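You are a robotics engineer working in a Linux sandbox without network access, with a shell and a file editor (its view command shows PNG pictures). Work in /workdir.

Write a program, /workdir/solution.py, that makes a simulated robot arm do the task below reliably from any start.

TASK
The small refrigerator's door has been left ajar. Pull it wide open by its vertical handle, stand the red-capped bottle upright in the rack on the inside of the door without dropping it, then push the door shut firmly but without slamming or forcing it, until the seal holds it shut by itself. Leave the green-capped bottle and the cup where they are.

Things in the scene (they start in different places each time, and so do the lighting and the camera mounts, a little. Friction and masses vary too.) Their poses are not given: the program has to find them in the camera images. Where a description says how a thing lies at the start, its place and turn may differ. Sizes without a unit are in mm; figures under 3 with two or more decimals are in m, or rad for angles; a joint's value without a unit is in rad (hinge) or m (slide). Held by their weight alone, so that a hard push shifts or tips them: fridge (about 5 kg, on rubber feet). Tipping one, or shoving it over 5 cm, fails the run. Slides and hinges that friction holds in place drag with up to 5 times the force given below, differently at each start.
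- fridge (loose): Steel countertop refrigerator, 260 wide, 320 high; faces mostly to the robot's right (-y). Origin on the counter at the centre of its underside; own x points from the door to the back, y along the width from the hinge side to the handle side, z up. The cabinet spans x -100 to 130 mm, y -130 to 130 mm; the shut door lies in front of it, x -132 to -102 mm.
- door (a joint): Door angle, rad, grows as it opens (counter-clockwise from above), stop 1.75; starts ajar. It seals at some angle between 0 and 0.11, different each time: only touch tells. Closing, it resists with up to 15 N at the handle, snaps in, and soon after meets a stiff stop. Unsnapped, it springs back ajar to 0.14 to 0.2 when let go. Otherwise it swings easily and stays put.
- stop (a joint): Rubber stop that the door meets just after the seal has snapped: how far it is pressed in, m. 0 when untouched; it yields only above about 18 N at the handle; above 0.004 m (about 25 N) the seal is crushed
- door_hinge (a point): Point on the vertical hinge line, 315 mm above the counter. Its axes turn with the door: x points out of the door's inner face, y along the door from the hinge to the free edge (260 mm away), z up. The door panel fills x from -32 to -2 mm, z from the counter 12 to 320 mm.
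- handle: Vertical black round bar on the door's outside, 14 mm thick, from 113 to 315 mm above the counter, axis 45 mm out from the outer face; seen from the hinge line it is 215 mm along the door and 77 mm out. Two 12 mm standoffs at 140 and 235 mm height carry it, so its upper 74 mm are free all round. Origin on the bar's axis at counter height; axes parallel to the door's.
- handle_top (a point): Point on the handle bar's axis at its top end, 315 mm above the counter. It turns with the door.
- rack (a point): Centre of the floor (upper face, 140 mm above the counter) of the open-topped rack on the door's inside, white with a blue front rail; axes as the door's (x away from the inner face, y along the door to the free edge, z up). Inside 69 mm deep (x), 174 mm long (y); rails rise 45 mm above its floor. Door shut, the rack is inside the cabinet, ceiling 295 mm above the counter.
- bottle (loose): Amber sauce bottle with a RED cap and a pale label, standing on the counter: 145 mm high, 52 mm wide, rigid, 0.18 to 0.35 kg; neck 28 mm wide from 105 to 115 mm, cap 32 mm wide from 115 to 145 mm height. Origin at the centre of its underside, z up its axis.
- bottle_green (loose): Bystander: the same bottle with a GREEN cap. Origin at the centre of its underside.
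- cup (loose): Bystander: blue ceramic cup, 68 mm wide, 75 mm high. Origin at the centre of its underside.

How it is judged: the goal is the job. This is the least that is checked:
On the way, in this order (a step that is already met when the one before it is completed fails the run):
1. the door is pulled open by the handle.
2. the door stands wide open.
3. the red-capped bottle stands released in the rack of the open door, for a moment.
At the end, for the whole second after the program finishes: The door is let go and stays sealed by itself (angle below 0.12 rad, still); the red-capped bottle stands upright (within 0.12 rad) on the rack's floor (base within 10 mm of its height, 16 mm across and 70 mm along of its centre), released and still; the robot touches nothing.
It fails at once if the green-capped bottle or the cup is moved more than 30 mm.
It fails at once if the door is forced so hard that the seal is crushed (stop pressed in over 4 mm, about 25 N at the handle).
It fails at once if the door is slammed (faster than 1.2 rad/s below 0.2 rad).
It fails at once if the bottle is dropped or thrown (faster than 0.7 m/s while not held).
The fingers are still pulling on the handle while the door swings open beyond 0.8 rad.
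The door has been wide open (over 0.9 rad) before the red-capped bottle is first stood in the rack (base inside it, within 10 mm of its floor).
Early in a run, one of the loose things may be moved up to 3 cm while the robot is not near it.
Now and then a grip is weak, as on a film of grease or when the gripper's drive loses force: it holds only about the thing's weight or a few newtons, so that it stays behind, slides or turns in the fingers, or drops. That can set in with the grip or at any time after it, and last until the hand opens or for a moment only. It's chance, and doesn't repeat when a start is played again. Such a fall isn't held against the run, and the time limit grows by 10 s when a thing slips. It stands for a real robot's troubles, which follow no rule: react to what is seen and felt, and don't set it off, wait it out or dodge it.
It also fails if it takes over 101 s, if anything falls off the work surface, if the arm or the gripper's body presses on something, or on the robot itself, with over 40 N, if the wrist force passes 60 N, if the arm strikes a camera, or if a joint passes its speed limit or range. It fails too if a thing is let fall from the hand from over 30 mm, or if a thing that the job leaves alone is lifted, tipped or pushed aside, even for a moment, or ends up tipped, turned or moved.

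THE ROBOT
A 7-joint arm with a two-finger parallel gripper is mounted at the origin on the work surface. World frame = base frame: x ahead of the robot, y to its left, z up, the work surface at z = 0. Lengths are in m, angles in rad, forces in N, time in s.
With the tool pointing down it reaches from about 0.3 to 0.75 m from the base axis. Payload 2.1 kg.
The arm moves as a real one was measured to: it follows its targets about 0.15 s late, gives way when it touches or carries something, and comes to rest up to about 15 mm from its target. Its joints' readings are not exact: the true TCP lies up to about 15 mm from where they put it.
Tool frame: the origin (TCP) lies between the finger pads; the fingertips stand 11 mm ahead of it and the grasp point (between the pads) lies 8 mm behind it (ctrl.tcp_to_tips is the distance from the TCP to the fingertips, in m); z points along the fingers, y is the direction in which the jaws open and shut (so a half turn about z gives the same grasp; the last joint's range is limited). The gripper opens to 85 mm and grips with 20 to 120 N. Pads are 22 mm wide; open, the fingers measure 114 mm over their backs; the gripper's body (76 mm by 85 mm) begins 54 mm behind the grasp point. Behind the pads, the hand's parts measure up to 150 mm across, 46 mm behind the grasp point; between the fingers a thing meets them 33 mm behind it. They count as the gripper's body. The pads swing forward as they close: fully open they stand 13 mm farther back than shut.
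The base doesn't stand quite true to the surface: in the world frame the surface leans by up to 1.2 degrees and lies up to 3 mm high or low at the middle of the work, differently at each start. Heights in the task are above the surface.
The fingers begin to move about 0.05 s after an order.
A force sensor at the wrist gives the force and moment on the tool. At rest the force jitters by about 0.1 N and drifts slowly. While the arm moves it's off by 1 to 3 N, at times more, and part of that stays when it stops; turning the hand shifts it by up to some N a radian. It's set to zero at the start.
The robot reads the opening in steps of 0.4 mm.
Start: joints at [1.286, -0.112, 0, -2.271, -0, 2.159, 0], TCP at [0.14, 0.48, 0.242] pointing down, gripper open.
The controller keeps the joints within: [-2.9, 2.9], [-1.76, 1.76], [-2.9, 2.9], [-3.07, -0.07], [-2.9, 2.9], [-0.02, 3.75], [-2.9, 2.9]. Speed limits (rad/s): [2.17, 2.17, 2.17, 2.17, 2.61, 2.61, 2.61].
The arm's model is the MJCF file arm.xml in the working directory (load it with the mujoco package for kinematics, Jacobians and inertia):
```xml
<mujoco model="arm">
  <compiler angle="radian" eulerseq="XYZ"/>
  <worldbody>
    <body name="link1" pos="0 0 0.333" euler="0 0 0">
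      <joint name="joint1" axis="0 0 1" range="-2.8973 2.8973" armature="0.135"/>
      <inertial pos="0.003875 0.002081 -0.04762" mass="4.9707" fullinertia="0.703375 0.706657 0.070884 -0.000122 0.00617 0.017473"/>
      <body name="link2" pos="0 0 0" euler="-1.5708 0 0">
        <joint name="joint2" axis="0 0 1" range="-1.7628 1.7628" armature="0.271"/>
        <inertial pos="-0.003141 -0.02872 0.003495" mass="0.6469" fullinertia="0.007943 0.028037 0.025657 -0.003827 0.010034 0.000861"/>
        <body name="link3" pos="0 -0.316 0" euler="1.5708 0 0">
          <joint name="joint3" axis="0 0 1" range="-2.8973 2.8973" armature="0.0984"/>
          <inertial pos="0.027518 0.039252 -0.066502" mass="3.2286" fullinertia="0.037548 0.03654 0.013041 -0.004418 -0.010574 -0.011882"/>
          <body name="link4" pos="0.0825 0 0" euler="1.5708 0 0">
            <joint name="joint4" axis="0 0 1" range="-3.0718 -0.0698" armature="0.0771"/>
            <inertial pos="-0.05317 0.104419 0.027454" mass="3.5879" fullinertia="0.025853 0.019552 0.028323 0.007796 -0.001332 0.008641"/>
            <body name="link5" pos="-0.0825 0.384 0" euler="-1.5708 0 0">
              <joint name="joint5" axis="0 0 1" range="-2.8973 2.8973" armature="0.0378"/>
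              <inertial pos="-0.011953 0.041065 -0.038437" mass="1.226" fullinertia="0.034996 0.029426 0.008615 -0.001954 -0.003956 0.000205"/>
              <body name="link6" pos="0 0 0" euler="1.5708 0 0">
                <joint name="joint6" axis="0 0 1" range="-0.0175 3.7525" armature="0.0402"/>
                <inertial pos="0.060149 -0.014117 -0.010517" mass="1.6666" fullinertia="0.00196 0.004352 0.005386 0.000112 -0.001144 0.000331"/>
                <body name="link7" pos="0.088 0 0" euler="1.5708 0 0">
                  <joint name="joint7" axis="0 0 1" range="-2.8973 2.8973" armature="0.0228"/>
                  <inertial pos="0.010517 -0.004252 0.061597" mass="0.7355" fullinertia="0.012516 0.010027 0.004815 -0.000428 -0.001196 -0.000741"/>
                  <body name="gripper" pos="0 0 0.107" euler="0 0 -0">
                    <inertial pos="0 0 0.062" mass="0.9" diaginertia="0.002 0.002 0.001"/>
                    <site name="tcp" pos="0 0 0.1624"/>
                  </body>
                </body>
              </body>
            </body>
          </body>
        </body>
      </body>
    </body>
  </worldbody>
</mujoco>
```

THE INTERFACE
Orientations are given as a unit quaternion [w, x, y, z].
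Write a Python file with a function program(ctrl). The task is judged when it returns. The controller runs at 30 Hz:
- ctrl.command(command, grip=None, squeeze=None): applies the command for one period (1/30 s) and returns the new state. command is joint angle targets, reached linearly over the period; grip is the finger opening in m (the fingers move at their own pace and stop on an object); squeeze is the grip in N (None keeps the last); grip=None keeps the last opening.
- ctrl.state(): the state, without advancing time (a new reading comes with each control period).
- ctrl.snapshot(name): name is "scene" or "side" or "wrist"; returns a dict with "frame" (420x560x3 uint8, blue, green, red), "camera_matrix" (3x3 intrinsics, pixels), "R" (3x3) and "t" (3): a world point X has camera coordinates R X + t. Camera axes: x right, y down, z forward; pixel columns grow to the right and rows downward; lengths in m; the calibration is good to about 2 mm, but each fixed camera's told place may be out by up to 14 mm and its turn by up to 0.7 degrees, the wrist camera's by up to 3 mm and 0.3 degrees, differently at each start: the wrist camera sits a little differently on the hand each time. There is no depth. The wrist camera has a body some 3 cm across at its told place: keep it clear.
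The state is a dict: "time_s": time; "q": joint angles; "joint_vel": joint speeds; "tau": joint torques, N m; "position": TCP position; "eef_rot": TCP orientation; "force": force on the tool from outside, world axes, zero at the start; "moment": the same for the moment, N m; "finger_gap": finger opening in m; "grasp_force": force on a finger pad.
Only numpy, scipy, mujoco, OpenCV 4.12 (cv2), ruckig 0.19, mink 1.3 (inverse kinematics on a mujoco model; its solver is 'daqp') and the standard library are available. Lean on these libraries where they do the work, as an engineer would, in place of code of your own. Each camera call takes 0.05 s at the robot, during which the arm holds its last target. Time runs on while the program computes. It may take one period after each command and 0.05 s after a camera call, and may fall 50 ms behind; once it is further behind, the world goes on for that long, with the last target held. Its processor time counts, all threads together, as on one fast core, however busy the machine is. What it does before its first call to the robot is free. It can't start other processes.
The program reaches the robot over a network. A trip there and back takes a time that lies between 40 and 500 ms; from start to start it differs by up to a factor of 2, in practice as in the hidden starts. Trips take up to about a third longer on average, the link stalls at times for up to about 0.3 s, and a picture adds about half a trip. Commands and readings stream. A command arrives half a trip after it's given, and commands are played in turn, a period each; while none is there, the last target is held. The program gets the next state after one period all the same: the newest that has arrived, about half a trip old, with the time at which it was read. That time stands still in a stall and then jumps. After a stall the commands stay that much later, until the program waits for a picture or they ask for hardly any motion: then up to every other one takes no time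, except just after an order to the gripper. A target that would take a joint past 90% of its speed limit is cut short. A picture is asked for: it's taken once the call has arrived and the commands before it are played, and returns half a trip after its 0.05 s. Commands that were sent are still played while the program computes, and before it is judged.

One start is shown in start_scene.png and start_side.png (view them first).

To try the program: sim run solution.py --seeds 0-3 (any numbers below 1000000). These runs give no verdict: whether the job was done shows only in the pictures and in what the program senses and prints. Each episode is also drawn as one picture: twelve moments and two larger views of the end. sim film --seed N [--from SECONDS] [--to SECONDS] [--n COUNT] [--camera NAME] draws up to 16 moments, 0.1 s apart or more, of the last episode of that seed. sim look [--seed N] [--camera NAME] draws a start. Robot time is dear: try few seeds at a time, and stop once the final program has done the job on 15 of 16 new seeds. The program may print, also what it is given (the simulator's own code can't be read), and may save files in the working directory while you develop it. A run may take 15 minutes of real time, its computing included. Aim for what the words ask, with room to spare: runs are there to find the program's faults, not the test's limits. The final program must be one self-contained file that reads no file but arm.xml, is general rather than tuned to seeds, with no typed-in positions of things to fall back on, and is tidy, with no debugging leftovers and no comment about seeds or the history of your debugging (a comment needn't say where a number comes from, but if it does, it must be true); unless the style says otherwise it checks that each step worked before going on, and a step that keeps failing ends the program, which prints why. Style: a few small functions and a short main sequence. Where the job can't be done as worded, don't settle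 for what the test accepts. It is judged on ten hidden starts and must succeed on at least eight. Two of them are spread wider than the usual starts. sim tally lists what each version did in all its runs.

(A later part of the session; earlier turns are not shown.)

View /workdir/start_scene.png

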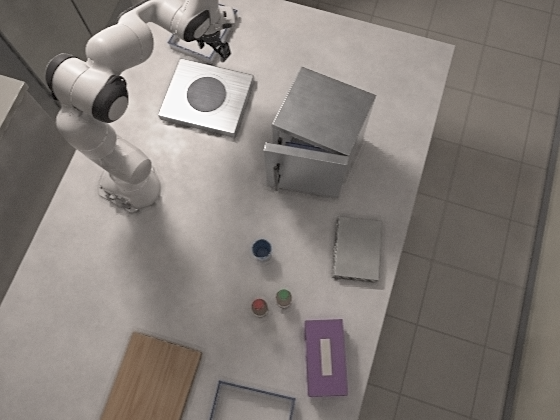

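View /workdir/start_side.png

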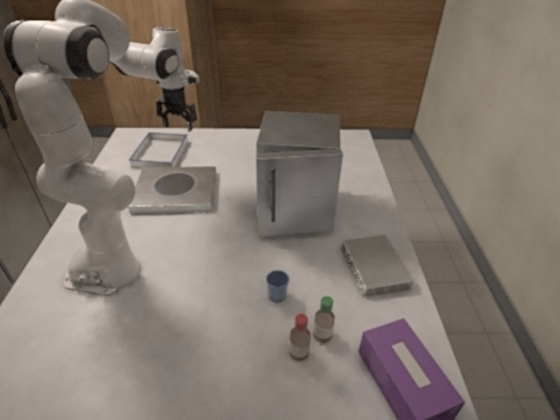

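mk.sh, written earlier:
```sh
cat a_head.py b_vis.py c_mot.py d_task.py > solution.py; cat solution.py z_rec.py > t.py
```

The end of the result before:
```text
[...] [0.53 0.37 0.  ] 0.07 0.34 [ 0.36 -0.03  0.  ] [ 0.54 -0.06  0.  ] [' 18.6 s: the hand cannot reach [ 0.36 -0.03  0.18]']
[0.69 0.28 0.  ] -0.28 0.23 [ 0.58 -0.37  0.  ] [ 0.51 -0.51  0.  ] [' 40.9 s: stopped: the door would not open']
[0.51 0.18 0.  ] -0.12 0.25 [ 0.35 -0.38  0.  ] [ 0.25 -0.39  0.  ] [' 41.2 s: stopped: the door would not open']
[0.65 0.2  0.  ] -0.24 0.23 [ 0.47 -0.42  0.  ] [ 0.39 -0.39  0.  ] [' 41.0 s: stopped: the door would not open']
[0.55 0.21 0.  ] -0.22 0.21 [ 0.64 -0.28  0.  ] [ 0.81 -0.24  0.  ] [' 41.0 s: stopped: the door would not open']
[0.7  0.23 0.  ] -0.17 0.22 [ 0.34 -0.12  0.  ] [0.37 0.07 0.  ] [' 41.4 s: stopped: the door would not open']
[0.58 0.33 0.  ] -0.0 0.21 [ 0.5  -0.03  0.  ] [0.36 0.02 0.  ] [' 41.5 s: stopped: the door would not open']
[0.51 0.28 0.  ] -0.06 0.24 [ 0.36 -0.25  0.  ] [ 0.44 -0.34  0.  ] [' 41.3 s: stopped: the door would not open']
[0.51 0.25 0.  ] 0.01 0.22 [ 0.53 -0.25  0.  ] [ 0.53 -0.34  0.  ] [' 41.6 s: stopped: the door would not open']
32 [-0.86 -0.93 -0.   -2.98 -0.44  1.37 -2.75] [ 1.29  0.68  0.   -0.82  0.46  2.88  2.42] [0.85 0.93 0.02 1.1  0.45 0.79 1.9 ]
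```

```bash
cd /workdir; python - <<'E'
s=open('a_head.py').read()
s=s.replace("return self.angle + heading(self.from_door(point)) - heading(HANDLE)","return self.angle + heading(self.from_door(point) @ rot_z(heading(HANDLE)))")
open('a_head.py','w').write(s)
s=open('d_task.py').read()
s=s.replace('''    yaw = max(heading(point) + np.linspace(-2.0, 2.0, 41),
              key=lambda yaw: min(clearance(yaw), 0.04) - 0.003 * abs(yaw - heading(point)))
''','''    def within_reach(yaw):
        wrist = point - 0.26 * hand_axes(hand_pose(point, yaw, LEAN))[:, 2]
        return 0.32 < np.linalg.norm(wrist[:2]) < 0.74

    yaw = max(filter(within_reach, heading(point) + np.linspace(-2.0, 2.0, 41)), default=heading(point),
              key=lambda yaw: min(clearance(yaw), 0.04) - 0.003 * abs(yaw - heading(point)))
''')
open('d_task.py','w').write(s)
E
sh mk.sh; python mock.py 250; sim run t.py --seeds 4-9
```

```text
[0.73 0.36 0.  ] -0.05 0.3 [ 0.68 -0.06  0.  ] [0.68 0.03 0.  ] [' 48.6 s: stopped: the hand cannot reach [0.58 0.36 0.53]']
1 [-0.86 -1.04 -0.   -2.96 -0.46  1.29 -2.76] [ 1.29  0.68  0.   -0.62  0.46  2.88  2.46] [0.93 0.93 0.02 1.1  0.45 0.79 1.9 ]
seed 4: ran (60.83 s, 1.04 s of it while the program computed)
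  peaks (forces smoothed over 0.04 s; joint_speed as a share of its limit): {'wrist_N': 8.54, 'joint_speed': 0.73}
  printed:
          fit 0.99 [700.8 230.4   6.1] 1.375
          handle [-2.5 -2.5  0. ]
          gripped 11.1333 [-1.3  0.2 -0.8] [-4.6 -1.3  3.1]
          swung 14.425 [-0.6  1.   3.1]
          fit 1.00 [698.  226.5   4.6] 1.382
     19.1 s: the door stands at 1.495 rad
          bottle [ 4.755e+02 -1.466e+02 -3.000e-01] -4.9
          picked 27.925 [  33.2    0.  -130.2] -0.31 [0.3 0.9 0.5]
          rack [ 37. 122. 140.]
          touch 38.175 [ 0.7 -0.1 -5.6] [-0.   0.7 -2.9]
          fit 1.00 [697.5 226.6   5.4] 1.383
     41.3 s: the door stands at 1.488 rad
          bottle [636.4 114.3 144.2] -1.3
          in rack True [ 26.9 124.3 140. ]
     41.3 s: the bottle stands in the rack
          handle [0.5 1.5 0. ]
          gripped 48.5083 [-1.3  0.4 -1.7] [ 0.4  0.9 -0.1]
          swung 51.9333 [-3.9 -3.1  4.1]
     54.5 s: the seal snapped in at 7.6 N
          fit 0.99 [701.1 231.2   6.7] 1.372
     59.0 s: the door stands at 0.090 rad
     59.0 s: done: the door is sealed with the bottle inside
    data/r1799222924139822849.pkl
seed 5: ran (61.07 s, 1.0 s of it while the program computed)
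  peaks (forces smoothed over 0.04 s; joint_speed as a share of its limit): {'wrist_N': 10.62, 'joint_speed': 0.73}
  printed:
          fit 1.00 [688.4 205.8  12. ] 1.419
          handle [ -1.5 -10.    0. ]
          gripped 10.7833 [-1.5  0.1 -0.5] [-0.6 -0.4  0.8]
          swung 14.2167 [-1.2  3.8  2.2]
          fit 1.00 [683.8 201.7   4.4] 1.42
     18.8 s: the door stands at 1.494 rad
          bottle [ 629.6 -125.4   -8.8] -13.2
          picked 27.75 [  33.1   -0.  -130.5] 1.1 [-0.3 -0.6  1.6]
          rack [ 34. 122. 140.]
          touch 38.2833 [ 0.1  0.1 -8.9] [ 0.3 -0.4 -2.3]
          fit 1.00 [684.  202.5   4.3] 1.422
     41.3 s: the door stands at 1.495 rad
          bottle [616.4  84.4 156.7] 12.5
          in rack True [ 33.8 127.8 140. ]
     41.3 s: the bottle stands in the rack
          handle [ 3.5 -2.   0. ]
          gripped 48.4083 [-1.1  1.3 -0.3] [-0.8  0.3 -0.6]
          swung 51.875 [-9.2 -1.9  4.5]
     54.8 s: the seal snapped in at 8.1 N
          fit 1.00 [689.7 204.4  10.3] 1.438
     59.3 s: the door stands at 0.048 rad
     59.3 s: done: the door is sealed with the bottle inside
    data/r1799222925444831161.pkl
seed 6: ran (64.75 s, 1.02 s of it while the program computed)
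  peaks (forces smoothed over 0.04 s; joint_speed as a share of its limit): {'wrist_N': 8.51, 'joint_speed': 0.73}
  printed:
          fit 1.00 [625.2 213.2  11.3] 1.448
          handle [-3.5 -2.5  0. ]
          gripped 11.775 [-1.2  0.4 -1.8] [-1.4 -1.1  2. ]
          swung 15.2417 [-1.3  0.3  0.2]
          fit 1.00 [619.7 208.6   9. ] 1.439
     20.0 s: the door stands at 1.487 rad
          bottle [ 642.  -304.9    2.4] -6.6
          picked 29.9 [  31.4   -0.  -127.9] -0.45 [-0.4 -0.7  0.9]
          rack [ 35. 122. 140.]
          touch 41.0167 [ 1.3 -0.  -3.3] [-0.1 -0.7 -1.6]
          fit 1.00 [619.  208.8   9.6] 1.435
     44.1 s: the door stands at 1.488 rad
          bottle [561.8  89.4 151.5] 1.9
          in rack True [ 30.  127.7 140. ]
     44.1 s: the bottle stands in the rack
          handle [0.5 0.5 0. ]
          gripped 51.5 [-0.9  1.  -1.5] [-1.1  0.9 -0.5]
          swung 54.975 [-3.1 -2.3  5.3]
     58.4 s: the seal snapped in at 8.7 N
          fit 1.00 [627.1 210.7   8.5] 1.46
     62.9 s: the door stands at 0.023 rad
     62.9 s: done: the door is sealed with the bottle inside
    data/r1799222928371155736.pkl
seed 7: ran (59.22 s, 1.04 s of it while the program computed)
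  peaks (forces smoothed over 0.04 s; joint_speed as a share of its limit): {'wrist_N': 8.67, 'joint_speed': 0.73}
  printed:
          fit 1.00 [597.6 263.9  12.9] 1.406
          handle [-0.5 -4.5  0. ]
          gripped 10.3167 [-1.5 -0.  -0.2] [-4.4 -1.8  2.3]
          swung 13.8917 [-0.2  2.6  2.6]
          fit 1.00 [596.1 258.8   8.5] 1.407
     18.4 s: the door stands at 1.500 rad
          bottle [ 446.2 -219.7   -5.9] -14.5
          picked 27.0 [  33.2    0.  -130.5] -0.47 [-0.2 -0.8  0.6]
          rack [ 34.5 122.  140. ]
          touch 36.5917 [ 1.2  0.2 -1.9] [-0.5 -0.6 -2.1]
          fit 1.00 [595.2 259.    9.4] 1.404
     39.5 s: the door stands at 1.501 rad
          bottle [537.7 147.5 156.3] 6.9
          in rack True [ 25.1 119.6 140. ]
     39.5 s: the bottle stands in the rack
          handle [0.5 3.  0. ]
          gripped 46.75 [-1.5  1.  -3.6] [-1.3  0.4 -1. ]
          swung 50.25 [-3.5 -1.7 -1.4]
     53.0 s: the seal snapped in at 7.9 N
          fit 1.00 [597.1 263.   12.2] 1.402
     57.5 s: the door stands at 0.061 rad
     57.5 s: done: the door is sealed with the bottle inside
    data/r1799222926353980587.pkl
seed 8: ran (61.26 s, 0.97 s of it while the program computed)
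  peaks (forces smoothed over 0.04 s; joint_speed as a share of its limit): {'wrist_N': 8.3, 'joint_speed': 0.73}
  printed:
          fit 0.98 [667.3 354.1   2.6] 1.554
          handle [-3.   0.5  0. ]
          gripped 10.4917 [-0.7 -0.5 -0.1] [-3.2 -1.9  1.8]
          swung 13.7583 [-0.5  2.9  3.3]
          fit 1.00 [662.9 352.5   6.3] 1.562
     18.4 s: the door stands at 1.506 rad
          bottle [ 4.714e+02 -3.204e+02 -4.000e-01] -6.8
          picked 28.2583 [  33.5   -0.  -130.4] -2.2 [0.8 1.9 2.1]
          rack [ 34.5 122.  140. ]
          touch 39.275 [ 0.7 -0.1 -1.7] [-0.4  1.5 -3.4]
          fit 1.00 [662.6 352.5   6. ] 1.557
     42.2 s: the door stands at 1.508 rad
          bottle [620.4 232.9 149.8] 3.8
          in rack True [ 30.2 121.  140. ]
     42.2 s: the bottle stands in the rack
          handle [-0.5  4.   0. ]
          gripped 48.8833 [-1.5  0.1 -0.1] [ 0.4 -0.   1.1]
          swung 52.3417 [-3.5 -3.4  5. ]
     55.1 s: the seal snapped in at 8.0 N
          fit 1.00 [663.7 355.6   6. ] 1.547
     59.6 s: the door stands at 0.061 rad
     59.6 s: done: the door is sealed with the bottle inside
    data/r1799222981762875424.pkl
seed 9: ran (58.63 s, 0.88 s of it while the program computed)
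  peaks (forces smoothed over 0.04 s; joint_speed as a share of its limit): {'wrist_N': 7.85, 'joint_speed': 0.73}
  printed:
          fit 1.00 [663.4 327.1   4.8] 1.554
          handle [-3.  -3.5  0. ]
          gripped 10.5083 [-0.7  0.3 -0.4] [-1.6 -0.4  1.9]
          swung 13.75 [-1.6  1.2  2.5]
          fit 1.00 [659.5 323.5   2.5] 1.559
     18.3 s: the door stands at 1.493 rad
          bottle [575.3 -21.   -2.3] -4.8
          picked 26.325 [  33.3    0.  -130.6] -0.05 [-0.7 -0.5  0.4]
          rack [ 35. 122. 140.]
          touch 36.45 [ 1.   0.3 -2.5] [-1.1 -0.6 -2.3]
          fit 1.00 [659.6 323.5   1.8] 1.564
     39.6 s: the door stands at 1.496 rad
          bottle [617.9 198.9 144.7] 2.8
          in rack True [ 27.4 126.4 140. ]
     39.6 s: the bottle stands in the rack
          handle [-1.5 -2.   0. ]
          gripped 46.2583 [-1.4  1.3 -0.3] [-0.7  1.7  0.7]
          swung 49.725 [-2.9 -3.   5.2]
     52.5 s: the seal snapped in at 8.6 N
          fit 1.00 [664.  326.6   5.9] 1.553
     56.9 s: the door stands at 0.068 rad
     56.9 s: done: the door is sealed with the bottle inside
    data/r1799222979294517421.pkl
seed 4 drawn, picture: /workdir/pics/film_27_4.png
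seed 5 drawn, picture: /workdir/pics/film_27_5.png
seed 6 drawn, picture: /workdir/pics/film_27_6.png
seed 7 drawn, picture: /workdir/pics/film_27_7.png
seed 8 drawn, picture: /workdir/pics/film_27_8.png
seed 9 drawn, picture: /workdir/pics/film_27_9.png
6 run
```

```bash
cd /workdir; cat > ends.py <<'E'
import sys,cv2,numpy as np
ims=[]
for f in sys.argv[1:]:
    a=cv2.imread(f); im=np.vstack([cv2.resize(a[675:],(720,270)),cv2.resize(np.hstack([a[:225,:300],a[225:450,900:],a[450:675,:300]]),(720,180))]); cv2.putText(im,f[5:],(200,20),0,.6,(0,255,255),2); ims.append(im)
while len(ims)%3: ims.append(0*ims[0])
cv2.imwrite('pics/m.png',np.vstack([np.hstack(ims[k:k+3]) for k in range(0,len(ims),3)]))
E
python ends.py pics/film_27_*.png; cat > grips.py <<'E'
exec(open('dev.py').read())
import sys
for k in range(-int(sys.argv[1]),0):
    L=load(k); on=False; out=[]
    for q,g,s in L['steps']:
        if g==0 and not on: on=True; seg=[]
        if g and on: on=False; a=np.array(seg[32:]); out.append('gap %.1f-%.1f F %.0f-%.0f'%(a[:,0].min()*1e3,a[:,0].max()*1e3,a[:,1].min(),a[:,1].max()))
        if on: seg.append((s['finger_gap'],s['grasp_force']))
    print(k,out)
E
python grips.py 8; python - <<'E'
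exec(open('dev.py').read())
ims=[]
for k in range(-6,0):
    L=load(k)
    for n,i,j,x in L['marks']:
        if n=='handle': ims.append(draw(V(L['shots'][j][1]),Fridge(*x[1:]),2)[380:620,520:760])
cv2.imwrite('pics/a.png',np.vstack([np.hstack(ims[::2]),np.hstack(ims[1::2])]))
L=load(-5); i=[m for m in L['marks'] if m[0]=='rack'][0][1]
for q,g,s in L['steps'][i:i+200:4]: print(round(s['time_s'],2),s['position'].round(4),s['force'].round(1),g)
E
```

View /workdir/pics/m.png

View /workdir/pics/a.png

```text
-8 ['gap 12.4-12.4 F 58-62', 'gap 30.5-30.5 F 79-79', 'gap 12.4-12.4 F 58-66']
-7 ['gap 12.1-12.1 F 58-59', 'gap 30.2-30.2 F 79-80', 'gap 12.4-12.4 F 58-62']
-6 ['gap 12.4-12.4 F 58-59', 'gap 30.5-30.5 F 79-79', 'gap 12.4-12.4 F 58-60']
-5 ['gap 12.1-12.1 F 58-59', 'gap 30.5-30.5 F 79-79', 'gap 12.4-12.4 F 58-63']
-4 ['gap 12.1-12.1 F 58-61', 'gap 30.5-30.5 F 79-79', 'gap 12.4-12.4 F 58-64']
-3 ['gap 12.4-12.4 F 58-59', 'gap 30.2-30.2 F 79-80', 'gap 12.4-12.4 F 58-59']
-2 ['gap 12.4-12.4 F 58-59', 'gap 30.5-30.5 F 79-79', 'gap 12.4-12.4 F 58-59']
-1 ['gap 12.4-12.4 F 58-59', 'gap 30.5-30.5 F 79-80', 'gap 12.4-12.4 F 58-60']
32.11 [0.6152 0.0955 0.3434] [ 0.3 -0.4 -2.7] None
32.25 [0.6152 0.0955 0.3434] [ 0.6 -0.1 -2.5] None
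32.38 [0.6152 0.0955 0.3434] [ 0.3 -0.5 -2.8] None
32.52 [0.6154 0.0949 0.3439] [ 0.1 -0.1 -2.5] None
32.65 [0.6161 0.0925 0.3453] [ 0.2 -0.2 -2.7] None
32.79 [0.6175 0.0893 0.3469] [ 0.6 -0.5 -3. ] None
32.92 [0.6195 0.0882 0.3475] [ 0.7 -0.4 -3.1] None
33.06 [0.6204 0.0878 0.3479] [ 0.5 -0.4 -2.9] None
33.18 [0.6202 0.0875 0.3488] [ 0.7 -0.5 -2.6] None
33.32 [0.6198 0.088  0.3495] [ 0.8 -0.2 -2.7] None
33.45 [0.6194 0.0891 0.3496] [ 0.4 -0.2 -2.7] None
33.59 [0.6192 0.0899 0.3495] [ 0.7 -0.2 -2.6] None
33.73 [0.6198 0.0902 0.3489] [ 0.5 -0.5 -2.6] None
33.85 [0.6208 0.0904 0.348 ] [ 0.6 -0.3 -2.8] None
33.94 [0.6216 0.0905 0.3473] [ 0.6 -0.5 -2.2] None
34.12 [0.6231 0.0909 0.3463] [ 0.1  0.1 -2.2] None
34.25 [0.6238 0.0909 0.346 ] [ 0.8 -0.1 -2.2] None
34.39 [0.6242 0.091  0.346 ] [ 0.5 -0.3 -2.2] None
34.52 [0.6245 0.0911 0.3459] [ 0.4 -0.2 -2.6] None
34.66 [0.6247 0.0911 0.3457] [ 0.6 -0.2 -2.5] None
34.78 [0.6247 0.0911 0.345 ] [ 0.5 -0.1 -2.3] None
34.92 [0.6248 0.0911 0.343 ] [ 0.5 -0.4 -2.5] None
35.05 [0.6248 0.0911 0.3395] [ 0.2 -0.2 -2.3] None
35.18 [0.6248 0.091  0.3357] [ 0.6 -0.2 -3. ] None
35.33 [0.6246 0.0906 0.3322] [ 0.7 -0.3 -2.7] None
35.46 [0.6239 0.09   0.3292] [ 0.5 -0.1 -2.6] None
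35.58 [0.624  0.0897 0.3271] [ 0.1 -0.5 -2.2] None
35.71 [0.6246 0.0896 0.325 ] [ 0.1 -0.4 -2.3] None
35.86 [0.6255 0.0896 0.3223] [ 0.5 -0.2 -2.9] None
35.99 [0.6263 0.0898 0.3196] [ 0.4 -0.3 -2.7] None
36.12 [0.6269 0.09   0.3168] [ 0.9 -0.1 -2.6] None
36.26 [0.6272 0.0901 0.3132] [ 0.6 -0.  -2.2] None
36.39 [0.627  0.0903 0.3096] [ 0.9 -0.3 -2.2] None
36.52 [0.6266 0.0904 0.3061] [ 0.5 -0.4 -2.1] None
36.66 [0.6259 0.0904 0.302 ] [ 0.4 -0.3 -2.5] None
36.78 [0.6249 0.0903 0.2984] [ 0.2 -0.6 -2.5] None
36.92 [0.6237 0.0901 0.2945] [ 0.6 -0.5 -2.3] None
37.06 [0.6225 0.0899 0.2906] [ 0.3 -0.1 -2.8] None
37.19 [0.6215 0.0898 0.2864] [ 0.2 -0.4 -2.3] None
37.19 [0.6215 0.0898 0.2864] [ 0.2 -0.4 -2.3] None
37.46 [0.6218 0.0898 0.2764] [ 0.  -0.6 -2.2] None
37.59 [0.6225 0.09   0.2721] [ 0.2 -0.4 -3. ] None
37.73 [0.6231 0.0901 0.2696] [ 0.5 -0.2 -2.4] None
37.85 [0.6235 0.0902 0.2662] [ 0.3 -0.4 -2.5] None
37.98 [0.6243 0.0903 0.2626] [ 1.1  0.1 -2.3] None
38.12 [0.625  0.0902 0.2624] [ 0.3 -0.3 -2.2] None
38.25 [0.6249 0.0903 0.2624] [ 0.5 -0.  -2.2] None
38.39 [0.625  0.0904 0.2624] [ 0.4 -0.3 -2.6] 0.06
38.52 [0.6252 0.0905 0.2627] [ 0.1 -0.3 -2.7] 0.06
38.66 [0.6271 0.0908 0.2666] [ 0.2 -0.3  0.6] 0.06
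```

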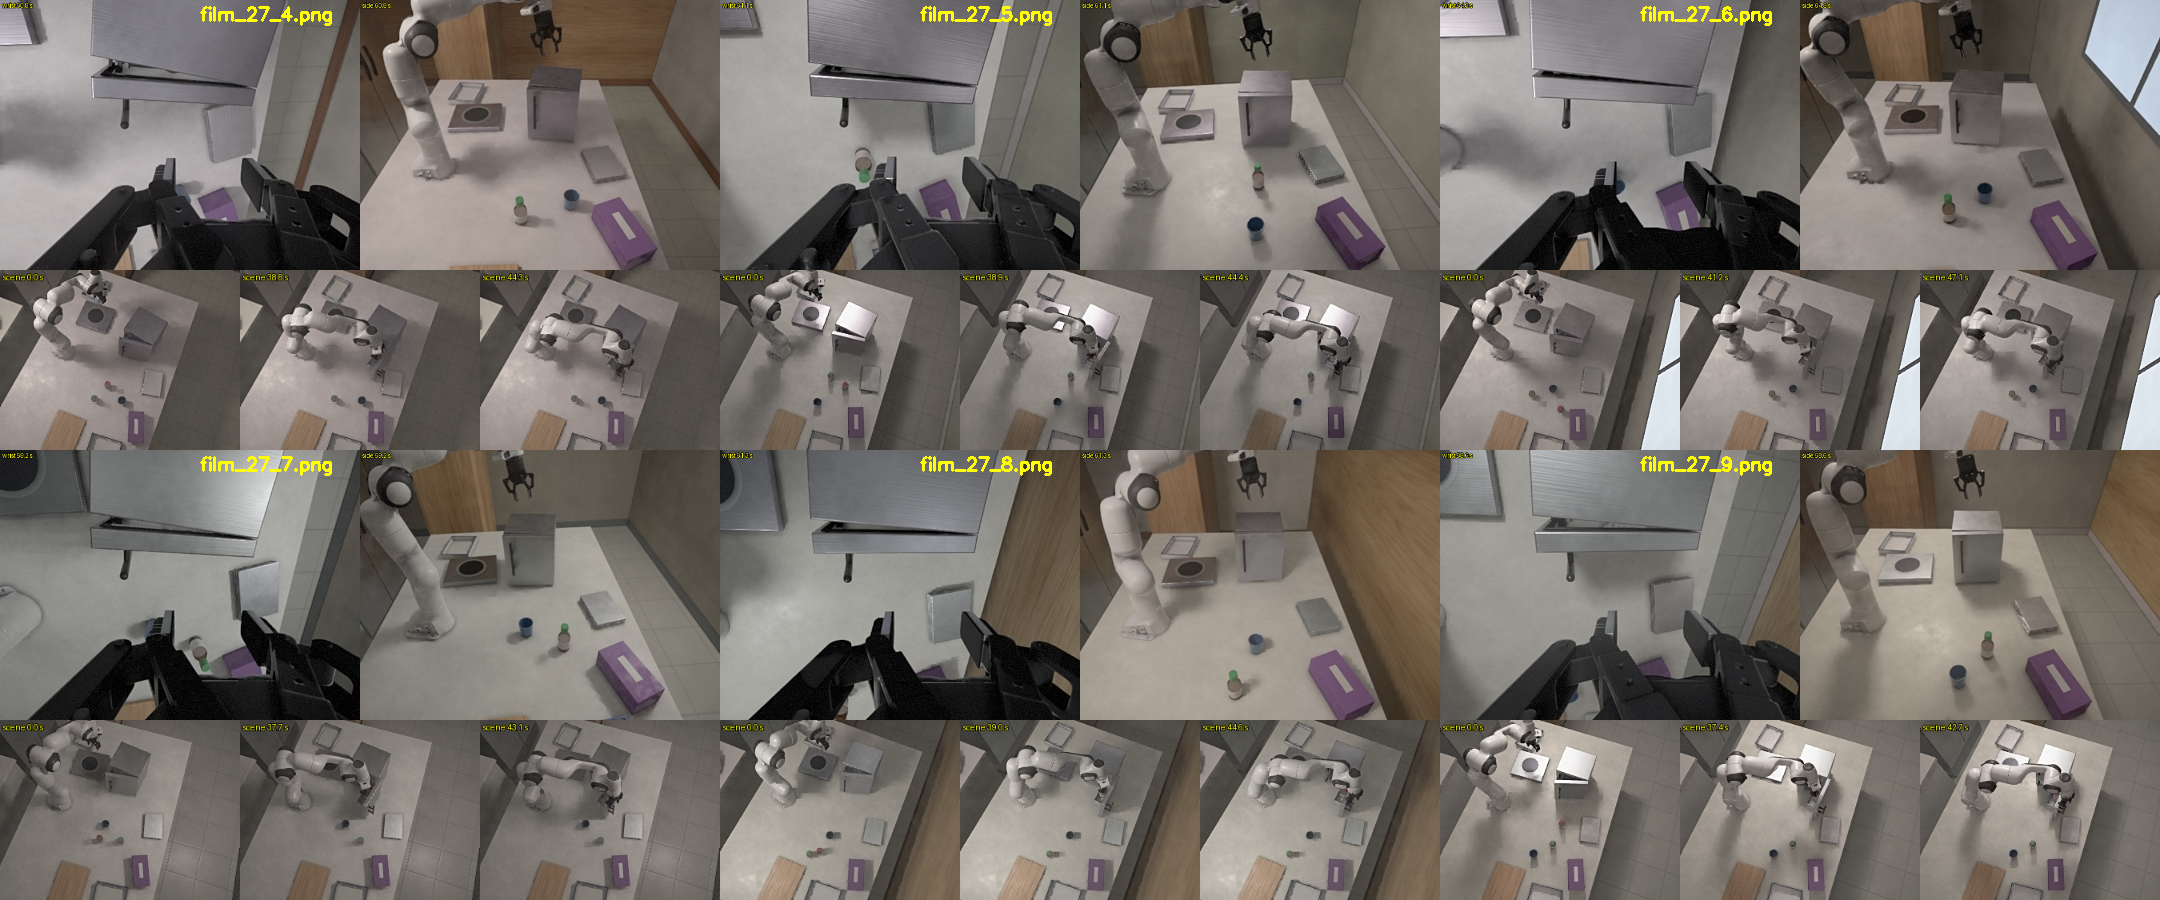

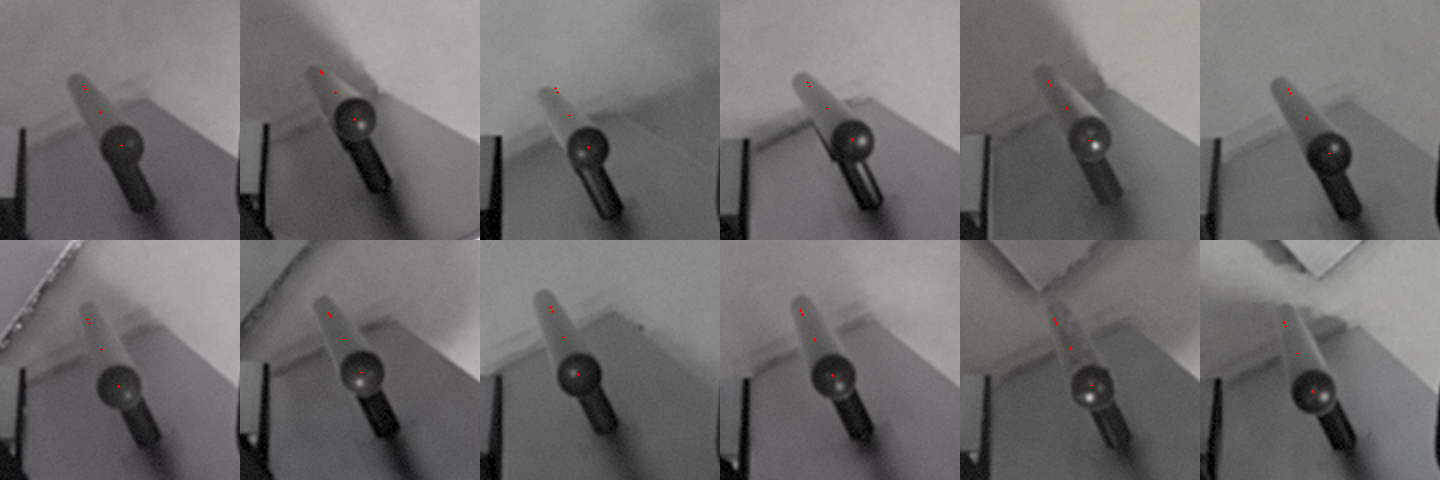

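```bash
cd /workdir; sed -i 's/lower_until_touch(arm, raised(floor, -0.015))/lower_until_touch(arm, raised(floor, -0.035))/' d_task.py; sed -i 's/a\[1\]\[:3\]-.015\*UP/a[1][:3]-.035*UP/' z_rec.py; python - <<'E'
exec(open('dev.py').read())
for k in range(-8,0):
    L=load(k); m=[m for m in L['marks'] if m[0]=='survey'][2]; f=Fridge(*m[3][1:]); v=V(L['shots'][m[2]][1])
    b=measure_bottle(v,f.hinge[2]+.14); p=v.lift(v.project(b+CAP_TOP*UP),f.hinge[2]+.285)
    print(f.from_door(p), f.from_door(measure_rack(v,f)))
E
cat > inj.py <<'E'

# test harness: imitate slips by opening the fingers briefly
_cmd=_Rec.command
_S=dict(n=0,k=0,on=False)
def _command(s,q,grip=None,squeeze=None):
    if grip==0 and not _S['on']: _S.update(on=True,n=_S['n']+1,k=0)
    if grip: _S['on']=False
    _S['k']+=1
    for n,k,width,dur in INJ:
        if _S['on'] and _S['n']==n:
            if _S['k']==k: grip=width; print('   INJECT',n)
            if _S['k']==k+dur: grip=0.0
    return _cmd(s,q,grip,squeeze)
_Rec.command=_command
E
sh mk.sh; (cat t.py; echo "INJ=[(1,60,0.045,12),(3,36,0.04,18),(5,150,0.045,14)]"; cat inj.py) > t1.py; sim run t1.py --seeds 10;  (cat t.py; echo "INJ=[(2,115,0.04,10)]"; cat inj.py) > t2.py; sim run t2.py --seeds 11-12
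```

```text
[0.0296 0.1327 0.285 ] [0.028 0.122 0.14 ]
[0.0326 0.129  0.285 ] [0.03  0.122 0.14 ]
[0.0281 0.1249 0.285 ] [0.0315 0.122  0.14  ]
[0.0361 0.1293 0.285 ] [0.0305 0.122  0.14  ]
[0.0283 0.1209 0.285 ] [0.03  0.122 0.14 ]
[0.0311 0.1284 0.285 ] [0.031 0.122 0.14 ]
[0.0295 0.1276 0.285 ] [0.0325 0.122  0.14  ]
[0.0317 0.1222 0.285 ] [0.031 0.122 0.14 ]
seed 10: ran (65.78 s, 1.06 s of it while the program computed)
  peaks (forces smoothed over 0.04 s; joint_speed as a share of its limit): {'wrist_N': 8.7, 'joint_speed': 0.73}
  printed:
          fit 1.00 [652.  291.4   7. ] 1.389
          handle [ 3.  -0.5  0. ]
          gripped 9.775 [-2.3 -0.2 -1.3] [-7.2 -2.8  3. ]
       INJECT 1
     11.4 s: the handle slipped out
          fit 1.00 [652.3 290.1   9.4] 1.391
     16.3 s: the door stands at 0.754 rad
          handle [4.5 0.5 0. ]
          gripped 22.7917 [-1.1 -1.5 -0. ] [-1.6 -2.3  1.6]
          swung 25.0833 [-1.1  1.2  1.8]
          fit 1.00 [652.2 286.8   5. ] 1.382
     29.6 s: the door stands at 1.513 rad
          bottle [ 554.6 -261.2   -5.2] -10.2
          picked 38.075 [  32.9    0.  -130.6] -0.45 [-0.1  0.2  0.8]
       INJECT 3
     39.6 s: the bottle slipped out
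          fit 1.00 [651.8 287.2   6.6] 1.391
     43.6 s: the door stands at 1.510 rad
          bottle [630.5 -73.  155.1] 8.4
          in rack False 
     49.0 s: the red-capped bottle is not standing there
          fit 1.00 [651.9 287.1   6.8] 1.392
     53.8 s: the door stands at 1.508 rad
          bottle [631.2 -73.6 154.5] 7.7
          in rack False 
     59.2 s: the red-capped bottle is not standing there
          fit 1.00 [651.9 287.2   6.7] 1.391
     64.1 s: the door stands at 1.509 rad
          bottle [632.9 -75.9 151. ] 4.2
          in rack False 
     64.1 s: stopped: the bottle could not be stood in the rack
    data/r1799223091794240886.pkl
seed 10 drawn, picture: /workdir/pics/film_28_10.png
1 run
seed 11: ran (52.86 s, 1.04 s of it while the program computed)
  peaks (forces smoothed over 0.04 s; joint_speed as a share of its limit): {'wrist_N': 7.77, 'joint_speed': 0.73}
  printed:
          fit 1.00 [571.2 345.8   4.9] 1.362
          handle [-2.5 -3.   0. ]
          gripped 10.6083 [-1.6 -0.3  0.3] [-4.  -2.   3.6]
          swung 13.8083 [0.2 2.8 5. ]
          fit 1.00 [569.4 344.9   2.4] 1.369
     18.4 s: the door stands at 1.501 rad
          bottle [ 477.9 -399.2   -2.7] -5.1
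          picked 27.5667 [  32.4   -0.  -130.4] -0.7 [-0.3  0.   0.2]
       INJECT 2
     31.4 s: the bottle slipped out
          fit 1.00 [569.4 345.    2.5] 1.373
     35.1 s: the door stands at 1.499 rad
          in rack False 
     38.9 s: the hand cannot reach [ 0.24 -0.12  0.28]
          fit 1.00 [569.2 344.9   2.5] 1.37
     43.1 s: the door stands at 1.500 rad
          in rack False 
     46.9 s: the hand cannot reach [ 0.24 -0.12  0.28]
          fit 1.00 [569.2 344.9   2. ] 1.368
     51.1 s: the door stands at 1.500 rad
          in rack False 
     51.1 s: stopped: the bottle could not be stood in the rack
    data/r1799223141356208711.pkl
seed 12: ran (54.84 s, 0.89 s of it while the program computed)
  peaks (forces smoothed over 0.04 s; joint_speed as a share of its limit): {'wrist_N': 10.32, 'joint_speed': 0.73}
  printed:
          fit 0.97 [585.8 383.8   8.8] 1.407
          handle [-1.  -5.5  0. ]
          gripped 11.05 [-2.3 -0.1 -0.3] [-2.1 -0.4  1. ]
          swung 14.5667 [-0.1  1.8  6.4]
          fit 1.00 [581.4 378.1   4.1] 1.389
     19.2 s: the door stands at 1.503 rad
          bottle [ 546.1 -172.7    2.4] -1.6
          picked 28.1917 [  32.7    0.  -130.3] -0.32 [-0.  -0.2  0.7]
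       INJECT 2
     32.1 s: the bottle slipped out
          fit 1.00 [581.8 378.1   3.7] 1.39
     35.8 s: the door stands at 1.501 rad
          in rack False 
     40.8 s: the red-capped bottle is not standing there
          fit 1.00 [582.  379.2   8.4] 1.407
     45.3 s: the door stands at 1.492 rad
          in rack False 
     50.4 s: the red-capped bottle is not standing there
     53.4 s: stopped: the hand bumped into something at [0.42 0.35 0.29]
    data/r1799223148567176582.pkl
seed 11 drawn, picture: /workdir/pics/film_30_11.png
seed 12 drawn, picture: /workdir/pics/film_30_12.png
2 run
```

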